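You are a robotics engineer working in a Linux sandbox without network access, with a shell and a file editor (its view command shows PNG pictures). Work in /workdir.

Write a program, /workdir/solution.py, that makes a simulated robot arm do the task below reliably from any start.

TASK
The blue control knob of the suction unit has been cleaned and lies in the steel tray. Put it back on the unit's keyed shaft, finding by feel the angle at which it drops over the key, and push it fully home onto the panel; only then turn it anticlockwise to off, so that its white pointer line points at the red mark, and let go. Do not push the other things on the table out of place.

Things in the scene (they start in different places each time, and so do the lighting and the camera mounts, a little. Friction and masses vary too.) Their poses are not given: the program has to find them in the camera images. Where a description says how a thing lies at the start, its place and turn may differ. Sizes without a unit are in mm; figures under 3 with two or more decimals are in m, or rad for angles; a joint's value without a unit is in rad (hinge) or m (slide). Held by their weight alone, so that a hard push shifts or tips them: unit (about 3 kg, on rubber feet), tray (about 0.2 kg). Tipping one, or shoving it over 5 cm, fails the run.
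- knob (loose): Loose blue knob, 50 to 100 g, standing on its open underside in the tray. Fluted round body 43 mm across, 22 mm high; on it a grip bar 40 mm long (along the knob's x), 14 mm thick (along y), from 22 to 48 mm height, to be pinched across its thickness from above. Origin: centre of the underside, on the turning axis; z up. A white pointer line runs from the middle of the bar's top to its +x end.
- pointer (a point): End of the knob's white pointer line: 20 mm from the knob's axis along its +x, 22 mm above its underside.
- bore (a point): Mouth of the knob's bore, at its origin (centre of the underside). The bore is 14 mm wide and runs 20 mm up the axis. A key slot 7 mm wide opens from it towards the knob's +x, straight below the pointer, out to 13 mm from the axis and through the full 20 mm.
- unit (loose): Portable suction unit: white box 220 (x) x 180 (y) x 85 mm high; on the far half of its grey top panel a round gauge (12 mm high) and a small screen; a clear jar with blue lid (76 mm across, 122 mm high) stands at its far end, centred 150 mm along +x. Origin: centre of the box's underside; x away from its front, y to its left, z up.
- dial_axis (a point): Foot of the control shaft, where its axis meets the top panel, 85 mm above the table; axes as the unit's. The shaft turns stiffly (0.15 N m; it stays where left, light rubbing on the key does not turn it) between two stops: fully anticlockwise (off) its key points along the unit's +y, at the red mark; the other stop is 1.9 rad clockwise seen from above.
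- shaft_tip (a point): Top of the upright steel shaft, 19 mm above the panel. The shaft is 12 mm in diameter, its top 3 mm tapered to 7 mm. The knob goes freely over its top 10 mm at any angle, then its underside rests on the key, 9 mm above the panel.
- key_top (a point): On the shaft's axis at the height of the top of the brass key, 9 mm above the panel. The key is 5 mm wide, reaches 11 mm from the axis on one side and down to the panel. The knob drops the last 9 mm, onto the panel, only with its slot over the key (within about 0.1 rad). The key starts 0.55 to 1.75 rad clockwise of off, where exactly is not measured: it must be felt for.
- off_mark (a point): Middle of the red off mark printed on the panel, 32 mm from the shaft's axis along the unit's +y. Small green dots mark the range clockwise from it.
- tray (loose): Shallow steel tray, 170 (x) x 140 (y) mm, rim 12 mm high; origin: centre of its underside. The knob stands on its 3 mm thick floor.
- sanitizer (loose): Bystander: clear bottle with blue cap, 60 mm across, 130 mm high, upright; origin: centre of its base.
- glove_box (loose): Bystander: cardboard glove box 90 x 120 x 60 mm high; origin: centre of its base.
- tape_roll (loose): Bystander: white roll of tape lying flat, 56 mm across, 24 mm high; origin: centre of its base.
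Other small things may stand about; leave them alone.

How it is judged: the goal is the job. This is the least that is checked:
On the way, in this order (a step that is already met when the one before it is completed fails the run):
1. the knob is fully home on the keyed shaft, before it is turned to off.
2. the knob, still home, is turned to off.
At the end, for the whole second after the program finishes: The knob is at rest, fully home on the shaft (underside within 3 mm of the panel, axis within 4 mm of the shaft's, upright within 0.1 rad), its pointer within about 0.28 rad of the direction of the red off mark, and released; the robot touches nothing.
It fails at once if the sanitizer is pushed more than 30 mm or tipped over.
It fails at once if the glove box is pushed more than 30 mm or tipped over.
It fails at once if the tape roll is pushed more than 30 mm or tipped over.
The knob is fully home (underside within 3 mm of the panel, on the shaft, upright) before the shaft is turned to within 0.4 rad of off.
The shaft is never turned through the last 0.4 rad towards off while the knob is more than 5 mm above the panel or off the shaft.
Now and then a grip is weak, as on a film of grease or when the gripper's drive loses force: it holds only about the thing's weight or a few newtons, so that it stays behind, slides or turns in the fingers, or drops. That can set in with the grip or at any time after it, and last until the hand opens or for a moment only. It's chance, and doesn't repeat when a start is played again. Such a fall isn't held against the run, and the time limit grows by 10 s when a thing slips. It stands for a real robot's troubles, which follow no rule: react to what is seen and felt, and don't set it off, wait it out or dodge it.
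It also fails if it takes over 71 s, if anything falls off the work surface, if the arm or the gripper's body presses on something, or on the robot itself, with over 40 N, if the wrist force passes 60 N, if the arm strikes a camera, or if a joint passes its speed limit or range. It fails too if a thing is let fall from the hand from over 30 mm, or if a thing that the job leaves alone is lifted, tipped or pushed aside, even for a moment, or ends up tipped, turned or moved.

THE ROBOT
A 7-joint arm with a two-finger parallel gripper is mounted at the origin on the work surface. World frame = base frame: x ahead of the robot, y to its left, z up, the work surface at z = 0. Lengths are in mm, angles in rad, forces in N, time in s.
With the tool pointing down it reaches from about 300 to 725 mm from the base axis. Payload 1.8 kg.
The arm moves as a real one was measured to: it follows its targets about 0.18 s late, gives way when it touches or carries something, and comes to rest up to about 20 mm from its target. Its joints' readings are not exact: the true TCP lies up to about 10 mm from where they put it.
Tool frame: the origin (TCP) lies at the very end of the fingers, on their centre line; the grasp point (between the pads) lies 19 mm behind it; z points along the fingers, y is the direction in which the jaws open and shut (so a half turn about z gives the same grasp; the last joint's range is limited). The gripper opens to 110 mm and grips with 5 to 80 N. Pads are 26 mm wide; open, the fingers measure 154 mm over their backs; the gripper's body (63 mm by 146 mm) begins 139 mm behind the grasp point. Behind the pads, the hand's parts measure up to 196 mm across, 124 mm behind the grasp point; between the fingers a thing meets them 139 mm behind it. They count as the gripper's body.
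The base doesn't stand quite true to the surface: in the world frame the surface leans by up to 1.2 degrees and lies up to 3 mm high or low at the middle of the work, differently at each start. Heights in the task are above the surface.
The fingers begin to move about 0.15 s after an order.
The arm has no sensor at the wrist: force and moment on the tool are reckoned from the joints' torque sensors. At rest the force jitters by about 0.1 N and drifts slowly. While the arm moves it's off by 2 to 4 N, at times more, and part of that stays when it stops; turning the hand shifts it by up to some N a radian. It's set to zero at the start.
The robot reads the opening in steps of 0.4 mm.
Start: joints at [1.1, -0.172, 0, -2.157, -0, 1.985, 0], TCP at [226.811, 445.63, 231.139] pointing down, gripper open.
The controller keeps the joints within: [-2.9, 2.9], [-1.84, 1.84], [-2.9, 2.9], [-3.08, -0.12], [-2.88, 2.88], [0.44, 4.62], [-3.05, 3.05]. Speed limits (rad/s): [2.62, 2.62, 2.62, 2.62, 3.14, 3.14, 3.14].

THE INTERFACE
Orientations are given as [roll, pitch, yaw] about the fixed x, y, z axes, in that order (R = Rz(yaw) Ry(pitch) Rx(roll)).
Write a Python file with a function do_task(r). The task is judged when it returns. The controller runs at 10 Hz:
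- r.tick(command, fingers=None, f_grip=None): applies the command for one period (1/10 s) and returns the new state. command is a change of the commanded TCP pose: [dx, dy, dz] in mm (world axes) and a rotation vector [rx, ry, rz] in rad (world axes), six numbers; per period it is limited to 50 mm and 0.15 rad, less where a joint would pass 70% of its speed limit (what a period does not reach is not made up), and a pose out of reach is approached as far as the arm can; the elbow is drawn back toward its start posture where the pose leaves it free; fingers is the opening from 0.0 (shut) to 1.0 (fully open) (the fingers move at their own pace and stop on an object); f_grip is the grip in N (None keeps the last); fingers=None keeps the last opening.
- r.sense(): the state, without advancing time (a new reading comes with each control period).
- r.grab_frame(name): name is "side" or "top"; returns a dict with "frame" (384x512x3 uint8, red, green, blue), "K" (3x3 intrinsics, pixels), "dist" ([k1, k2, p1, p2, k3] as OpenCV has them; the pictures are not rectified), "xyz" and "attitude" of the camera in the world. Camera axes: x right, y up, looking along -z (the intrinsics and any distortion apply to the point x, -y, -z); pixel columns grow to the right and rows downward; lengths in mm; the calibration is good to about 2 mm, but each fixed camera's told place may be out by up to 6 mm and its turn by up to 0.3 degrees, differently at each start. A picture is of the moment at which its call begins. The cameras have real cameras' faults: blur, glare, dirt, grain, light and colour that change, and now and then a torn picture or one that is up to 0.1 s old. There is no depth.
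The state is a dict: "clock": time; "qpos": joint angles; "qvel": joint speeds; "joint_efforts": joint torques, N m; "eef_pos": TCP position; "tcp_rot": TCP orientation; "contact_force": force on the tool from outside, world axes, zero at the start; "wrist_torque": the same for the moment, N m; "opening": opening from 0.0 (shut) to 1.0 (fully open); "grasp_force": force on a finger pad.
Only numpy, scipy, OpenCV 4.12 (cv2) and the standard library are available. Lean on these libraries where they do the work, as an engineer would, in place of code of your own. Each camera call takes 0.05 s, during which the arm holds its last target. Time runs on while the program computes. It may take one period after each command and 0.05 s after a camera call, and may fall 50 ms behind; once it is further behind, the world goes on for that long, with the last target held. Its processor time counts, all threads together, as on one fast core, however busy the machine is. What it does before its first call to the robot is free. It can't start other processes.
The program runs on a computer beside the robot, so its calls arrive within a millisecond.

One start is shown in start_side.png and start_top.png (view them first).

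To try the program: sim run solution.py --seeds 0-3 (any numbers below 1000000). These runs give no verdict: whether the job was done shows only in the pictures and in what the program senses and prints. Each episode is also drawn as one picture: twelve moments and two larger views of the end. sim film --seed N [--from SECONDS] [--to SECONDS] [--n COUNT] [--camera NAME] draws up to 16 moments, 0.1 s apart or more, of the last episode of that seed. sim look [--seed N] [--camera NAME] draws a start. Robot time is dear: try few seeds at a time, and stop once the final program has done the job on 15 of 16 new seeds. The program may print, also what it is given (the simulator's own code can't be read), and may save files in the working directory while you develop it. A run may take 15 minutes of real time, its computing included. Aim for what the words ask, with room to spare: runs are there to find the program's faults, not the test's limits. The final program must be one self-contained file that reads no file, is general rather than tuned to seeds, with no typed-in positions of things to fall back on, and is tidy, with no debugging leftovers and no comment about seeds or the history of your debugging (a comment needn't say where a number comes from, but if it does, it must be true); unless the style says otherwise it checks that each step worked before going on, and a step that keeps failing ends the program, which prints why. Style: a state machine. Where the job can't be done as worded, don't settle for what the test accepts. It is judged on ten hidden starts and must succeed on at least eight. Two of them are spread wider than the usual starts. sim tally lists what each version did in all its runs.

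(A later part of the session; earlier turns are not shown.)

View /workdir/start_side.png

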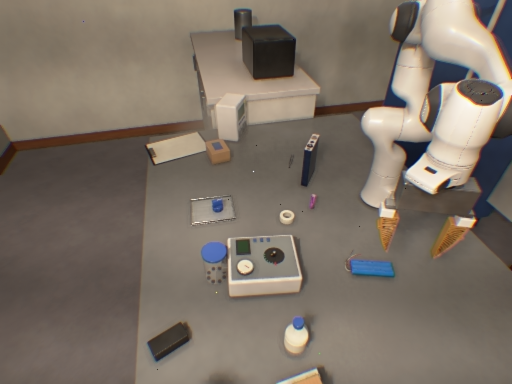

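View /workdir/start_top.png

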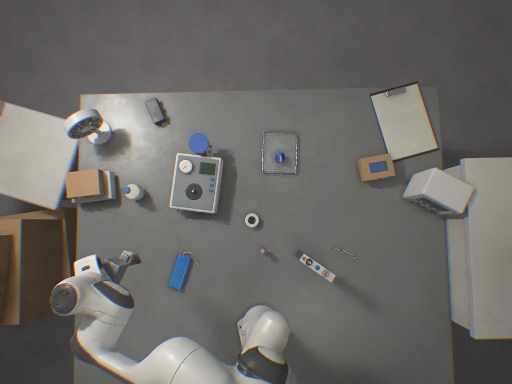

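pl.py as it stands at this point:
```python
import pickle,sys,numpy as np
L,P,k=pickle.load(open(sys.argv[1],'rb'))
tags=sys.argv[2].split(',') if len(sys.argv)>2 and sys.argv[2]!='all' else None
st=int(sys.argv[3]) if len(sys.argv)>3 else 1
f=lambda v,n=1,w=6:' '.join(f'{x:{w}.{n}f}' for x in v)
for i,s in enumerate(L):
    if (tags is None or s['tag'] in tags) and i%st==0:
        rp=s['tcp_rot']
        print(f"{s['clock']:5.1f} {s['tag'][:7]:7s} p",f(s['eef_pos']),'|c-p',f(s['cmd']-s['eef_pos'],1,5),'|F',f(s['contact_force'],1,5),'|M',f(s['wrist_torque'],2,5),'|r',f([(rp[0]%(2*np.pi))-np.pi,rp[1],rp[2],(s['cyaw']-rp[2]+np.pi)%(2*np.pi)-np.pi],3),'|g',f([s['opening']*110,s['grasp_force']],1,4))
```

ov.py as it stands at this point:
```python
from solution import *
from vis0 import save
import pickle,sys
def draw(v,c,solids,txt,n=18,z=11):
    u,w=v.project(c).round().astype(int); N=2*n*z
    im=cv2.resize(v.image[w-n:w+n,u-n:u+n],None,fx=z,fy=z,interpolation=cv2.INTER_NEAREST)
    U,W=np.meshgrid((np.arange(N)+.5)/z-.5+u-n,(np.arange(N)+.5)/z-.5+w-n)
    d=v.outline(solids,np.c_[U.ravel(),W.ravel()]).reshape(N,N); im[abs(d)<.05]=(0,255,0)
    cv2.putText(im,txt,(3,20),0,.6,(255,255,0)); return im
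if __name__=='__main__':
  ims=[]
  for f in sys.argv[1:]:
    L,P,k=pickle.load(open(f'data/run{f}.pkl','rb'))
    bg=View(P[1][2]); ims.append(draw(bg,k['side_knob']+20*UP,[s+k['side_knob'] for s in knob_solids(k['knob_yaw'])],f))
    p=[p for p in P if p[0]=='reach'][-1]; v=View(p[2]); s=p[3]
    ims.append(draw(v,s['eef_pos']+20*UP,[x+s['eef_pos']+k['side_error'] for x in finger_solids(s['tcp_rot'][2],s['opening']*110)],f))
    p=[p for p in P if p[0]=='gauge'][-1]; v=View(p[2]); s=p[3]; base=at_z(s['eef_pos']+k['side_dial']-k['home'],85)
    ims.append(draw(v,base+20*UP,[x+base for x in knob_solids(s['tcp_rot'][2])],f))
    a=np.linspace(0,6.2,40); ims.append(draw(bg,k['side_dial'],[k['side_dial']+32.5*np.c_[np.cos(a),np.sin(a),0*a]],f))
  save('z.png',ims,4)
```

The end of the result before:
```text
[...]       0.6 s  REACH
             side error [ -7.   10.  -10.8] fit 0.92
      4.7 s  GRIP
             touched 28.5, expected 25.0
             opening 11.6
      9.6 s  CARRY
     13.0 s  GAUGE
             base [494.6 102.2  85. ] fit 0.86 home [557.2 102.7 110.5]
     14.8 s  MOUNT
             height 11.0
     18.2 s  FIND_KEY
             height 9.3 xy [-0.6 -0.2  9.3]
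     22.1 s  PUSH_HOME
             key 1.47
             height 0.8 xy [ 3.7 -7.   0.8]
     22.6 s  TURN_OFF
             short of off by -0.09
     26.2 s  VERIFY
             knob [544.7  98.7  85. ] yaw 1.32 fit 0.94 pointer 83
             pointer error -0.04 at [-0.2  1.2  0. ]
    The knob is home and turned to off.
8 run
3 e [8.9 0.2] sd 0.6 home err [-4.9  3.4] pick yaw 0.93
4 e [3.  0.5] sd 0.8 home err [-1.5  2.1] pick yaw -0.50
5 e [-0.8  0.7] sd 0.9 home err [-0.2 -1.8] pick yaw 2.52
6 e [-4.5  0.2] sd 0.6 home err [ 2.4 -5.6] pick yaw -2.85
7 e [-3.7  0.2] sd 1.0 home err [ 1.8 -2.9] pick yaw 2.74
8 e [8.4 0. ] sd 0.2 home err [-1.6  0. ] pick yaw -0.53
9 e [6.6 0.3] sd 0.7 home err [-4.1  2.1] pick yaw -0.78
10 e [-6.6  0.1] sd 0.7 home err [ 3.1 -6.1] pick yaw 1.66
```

```bash
cd /workdir; python3 pl.py data/run8.pkl grip | cut -c1-170 | tail -42; python3 - <<'E'
import pickle,numpy as np
for f in range(3,11):
    L,P,k=pickle.load(open(f'/workdir/data/run{f}.pkl','rb')); S=[s for s in L if s['tag']=='grip']
    i=[j for j,s in enumerate(S) if s['opening']*110<32][0]-1
    print(f,(S[i]['eef_pos']-S[i]['cmd']).round(1),(S[-1]['eef_pos']-S[-1]['cmd']).round(1),S[i]['grasp_force'])
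E
python3 ov.py 3 8 9 10
```

View /workdir/z.png

```text
  5.8 grip    p  628.7 -222.4   72.0 |c-p   0.7  -4.0  -5.0 |F  -0.2   4.9  -0.2 |M -0.03 -0.06 -0.17 |r  0.014  0.003 -0.527 -0.000 |g 34.0  0.0
  6.0 grip    p  628.8 -223.2   66.2 |c-p   0.6  -3.3   0.8 |F   0.4   5.4   1.2 |M  0.12 -0.05 -0.19 |r  0.013  0.004 -0.525 -0.002 |g 34.0  0.0
  6.0 grip    p  626.9 -225.7   64.0 |c-p   2.5  -0.7   3.0 |F  -0.9   4.0  -0.7 |M -0.07 -0.05 -0.11 |r  0.001  0.006 -0.524 -0.003 |g 34.0  0.0
  6.2 grip    p  627.3 -228.2   65.2 |c-p   2.1   1.7   1.8 |F  -0.1   4.3  -0.6 |M -0.07 -0.06 -0.17 |r -0.010  0.002 -0.526 -0.001 |g 34.0  0.0
  6.2 grip    p  629.6 -227.7   66.8 |c-p  -0.2   1.2  -2.6 |F   0.4   4.7  -0.0 |M -0.07 -0.13 -0.18 |r -0.009 -0.002 -0.525 -0.002 |g 34.0  0.0
  6.3 grip    p  630.7 -225.9   66.3 |c-p  -1.3  -0.6  -4.9 |F  -0.4   6.5   0.2 |M  0.04 -0.06 -0.18 |r -0.003 -0.001 -0.524 -0.003 |g 34.0  0.0
  6.5 grip    p  630.9 -225.0   64.4 |c-p  -1.5  -1.4  -5.8 |F   0.4   5.9  -0.0 |M -0.01 -0.07 -0.24 |r  0.004 -0.001 -0.526 -0.001 |g 34.0  0.0
  6.5 grip    p  630.0 -225.5   61.7 |c-p  -0.7  -0.9  -5.9 |F  -0.1   4.6   0.4 |M  0.00 -0.06 -0.17 |r  0.007  0.001 -0.529  0.002 |g 34.0  0.0
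  6.7 grip    p  629.0 -227.0   58.8 |c-p   0.4   0.5  -5.8 |F  -0.7   5.0  -0.4 |M -0.05 -0.07 -0.16 |r  0.006  0.001 -0.529  0.002 |g 34.0  0.0
  6.8 grip    p  628.1 -228.6   55.8 |c-p   1.3   2.1  -5.6 |F   0.1   5.3   0.1 |M -0.04 -0.02 -0.24 |r -0.001  0.000 -0.525 -0.002 |g 34.0  0.0
  6.8 grip    p  628.4 -227.9   52.9 |c-p   1.0   1.5  -5.5 |F   0.1   5.2  -0.4 |M -0.06 -0.06 -0.23 |r -0.005 -0.000 -0.523 -0.004 |g 34.0  0.0
  7.0 grip    p  629.6 -225.1   50.0 |c-p  -0.2  -1.3  -5.4 |F   0.5   5.9  -0.5 |M -0.02 -0.09 -0.26 |r -0.002 -0.000 -0.522 -0.005 |g 34.0  0.0
  7.0 grip    p  630.6 -223.3   47.0 |c-p  -1.2  -3.2  -5.2 |F  -0.3   7.1  -0.5 |M  0.01 -0.10 -0.19 |r  0.002  0.000 -0.521 -0.006 |g 34.0  0.0
  7.2 grip    p  630.4 -224.0   44.2 |c-p  -1.0  -2.4  -5.2 |F  -0.5   6.1   0.1 |M  0.03 -0.06 -0.18 |r  0.005  0.001 -0.523 -0.004 |g 34.0  0.0
  7.2 grip    p  629.4 -226.7   41.4 |c-p  -0.1   0.3  -5.2 |F   0.1   5.4  -0.6 |M -0.07 -0.08 -0.21 |r  0.005  0.001 -0.527  0.000 |g 34.0  0.0
  7.3 grip    p  628.2 -229.9   38.8 |c-p   1.2   3.4  -5.4 |F  -0.9   4.6   0.5 |M -0.03 -0.01 -0.14 |r  0.000  0.000 -0.528  0.001 |g 34.0  0.0
  7.5 grip    p  627.8 -230.4   36.0 |c-p   1.5   3.9  -5.4 |F  -0.3   4.6   0.7 |M -0.04  0.01 -0.17 |r -0.004 -0.000 -0.528  0.001 |g 34.0  0.0
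  7.5 grip    p  629.0 -227.0   33.2 |c-p   0.4   0.6  -5.4 |F  -0.8   5.1   1.0 |M  0.07 -0.02 -0.13 |r -0.002 -0.000 -0.526 -0.001 |g 34.0  0.0
  7.7 grip    p  630.5 -222.9   30.3 |c-p  -1.2  -3.5  -5.3 |F  -0.2   6.5   0.8 |M  0.11 -0.05 -0.21 |r  0.001  0.000 -0.523 -0.004 |g 34.0  0.0
  7.8 grip    p  631.3 -221.9   28.6 |c-p  -1.9  -4.5  -6.4 |F  -2.0   7.0   6.6 |M  0.22  0.46 -0.19 |r  0.004 -0.000 -0.523 -0.004 |g 34.0  3.2
  7.8 grip    p  631.4 -224.1   28.8 |c-p  -2.0  -2.4  -9.4 |F  -0.9   7.3   5.4 |M  0.38  0.01 -0.17 |r  0.006 -0.002 -0.526 -0.001 |g 34.0  2.3
  8.0 grip    p  631.3 -227.2   28.9 |c-p  -1.9   0.7  -3.1 |F   0.2   6.5   4.5 |M  0.25 -0.06 -0.24 |r  0.005 -0.005 -0.529  0.002 |g 34.0  2.1
  8.1 grip    p  631.2 -228.0   28.9 |c-p  -1.8   1.5   0.2 |F  -0.3   5.9   4.9 |M  0.20 -0.01 -0.19 |r  0.006 -0.006 -0.530  0.003 |g 34.0  2.2
  8.2 grip    p  631.8 -227.6   29.6 |c-p  -2.4   1.1   5.9 |F  -0.5   4.9   0.6 |M  0.05 -0.01 -0.14 |r  0.005 -0.007 -0.527 -0.000 |g 34.0  0.2
  8.2 grip    p  632.3 -228.1   31.0 |c-p  -2.9   1.7   7.8 |F  -0.5   5.6  -1.3 |M -0.05 -0.06 -0.17 |r  0.001 -0.010 -0.525 -0.002 |g 34.0  0.0
  8.3 grip    p  633.5 -228.5   33.5 |c-p  -4.1   2.0   5.3 |F   0.1   5.5  -0.5 |M -0.06 -0.08 -0.22 |r  0.000 -0.013 -0.524 -0.003 |g 34.0  0.0
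  8.4 grip    p  633.7 -227.9   34.9 |c-p  -4.4   1.5   3.9 |F  -0.4   6.0  -0.0 |M -0.04 -0.06 -0.20 |r  0.002 -0.013 -0.525 -0.002 |g 34.0  0.0
  8.6 grip    p  632.4 -226.9   34.8 |c-p  -2.9   1.7   4.0 |F  -0.4   5.3  -0.3 |M  0.00 -0.03 -0.15 |r  0.003 -0.008 -0.526 -0.001 |g 34.0  0.0
  8.7 grip    p  631.0 -226.3   36.4 |c-p  -1.2   3.4   2.4 |F  -0.3   4.9  -0.3 |M -0.04 -0.01 -0.18 |r  0.002 -0.004 -0.529  0.002 |g 34.0  0.0
  8.8 grip    p  630.7 -225.5   39.0 |c-p  -0.8   3.9  -0.2 |F  -0.4   6.2  -0.2 |M -0.03 -0.03 -0.20 |r -0.000 -0.004 -0.531  0.004 |g 34.0  0.0
  8.8 grip    p  631.7 -223.9   41.0 |c-p  -1.7   2.3  -2.6 |F  -0.4   6.3   0.1 |M -0.02 -0.07 -0.18 |r -0.001 -0.006 -0.530  0.003 |g 34.0  0.0
  8.9 grip    p  632.3 -222.0   40.9 |c-p  -2.3   0.4  -3.4 |F   0.3   6.7   0.2 |M  0.02 -0.12 -0.23 |r  0.001 -0.005 -0.528  0.001 |g 34.0  0.0
  9.1 grip    p  631.7 -221.1   39.7 |c-p  -1.8  -0.5  -3.4 |F   0.7   5.6  -0.5 |M -0.06 -0.11 -0.24 |r  0.003 -0.003 -0.528  0.001 |g 34.0  0.0
  9.2 grip    p  629.7 -221.0   37.7 |c-p   0.2  -0.6  -3.1 |F   1.0   5.7  -0.3 |M -0.02 -0.06 -0.27 |r  0.003  0.002 -0.529  0.002 |g 34.0  0.0
  9.2 grip    p  627.7 -221.7   35.8 |c-p   2.2   0.1  -3.0 |F  -0.5   5.8  -0.4 |M -0.05 -0.05 -0.21 |r  0.000  0.005 -0.528  0.001 |g 34.0  0.0
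  9.3 grip    p  626.7 -222.3   34.4 |c-p   3.2   0.7  -2.8 |F  -0.5   6.2   0.0 |M -0.03 -0.06 -0.21 |r -0.003  0.006 -0.526 -0.001 |g 34.0  0.0
  9.4 grip    p  626.7 -221.6   33.4 |c-p   3.3   0.0  -2.6 |F  -1.3   6.5   0.3 |M  0.01 -0.05 -0.16 |r -0.003  0.007 -0.524 -0.003 |g 34.0  0.0
  9.6 grip    p  627.7 -220.4   32.5 |c-p   2.3  -1.2  -2.2 |F  -1.4   7.2  -1.0 |M -0.08 -0.11 -0.16 |r -0.002  0.006 -0.524 -0.003 |g 34.0  0.0
  9.7 grip    p  628.6 -219.7   31.7 |c-p   1.3  -1.9  -1.4 |F  -1.0   6.6  -0.3 |M -0.04 -0.13 -0.15 |r -0.000  0.005 -0.524 -0.003 |g 34.0  0.0
  9.8 grip    p  628.5 -219.9   31.5 |c-p   1.4  -1.7  -1.2 |F  -0.5   6.1  -0.2 |M -0.03 -0.16 -0.20 |r  0.000  0.005 -0.525 -0.002 |g 24.9  0.0
  9.8 grip    p  628.3 -220.6   31.5 |c-p   1.7  -1.0  -1.2 |F  -0.8   6.7   2.7 |M  0.24 -0.07 -0.18 |r  0.001  0.005 -0.526 -0.001 |g 11.6 50.0
  9.9 grip    p  628.2 -220.6   31.5 |c-p   1.7  -1.0  -1.2 |F  -0.6   6.3   2.2 |M -0.01 -0.05 -0.19 |r  0.001  0.005 -0.526 -0.001 |g 11.6 50.0
3 [-2.7  0.9  1.2] [-1.9 -1.6  1.5] 0.0
4 [-1.   1.2  0.9] [-2.  -0.7  0.6] 0.0
5 [-3.   0.7  0.6] [-2.3 -1.3  0.7] 0.0
6 [-1.6  1.6  1.8] [-2.2  0.3  1.4] 0.0
7 [-1.3 -0.2  0.9] [-1.3 -0.   0.9] 0.0
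8 [-1.3  1.9  1.4] [-1.7  1.   1.2] 0.0
9 [-2.6 -1.1 -0. ] [-2.6 -1.  -0.1] 0.0
10 [-1.5  2.5  1.2] [-1.9  1.   1. ] 0.0
```

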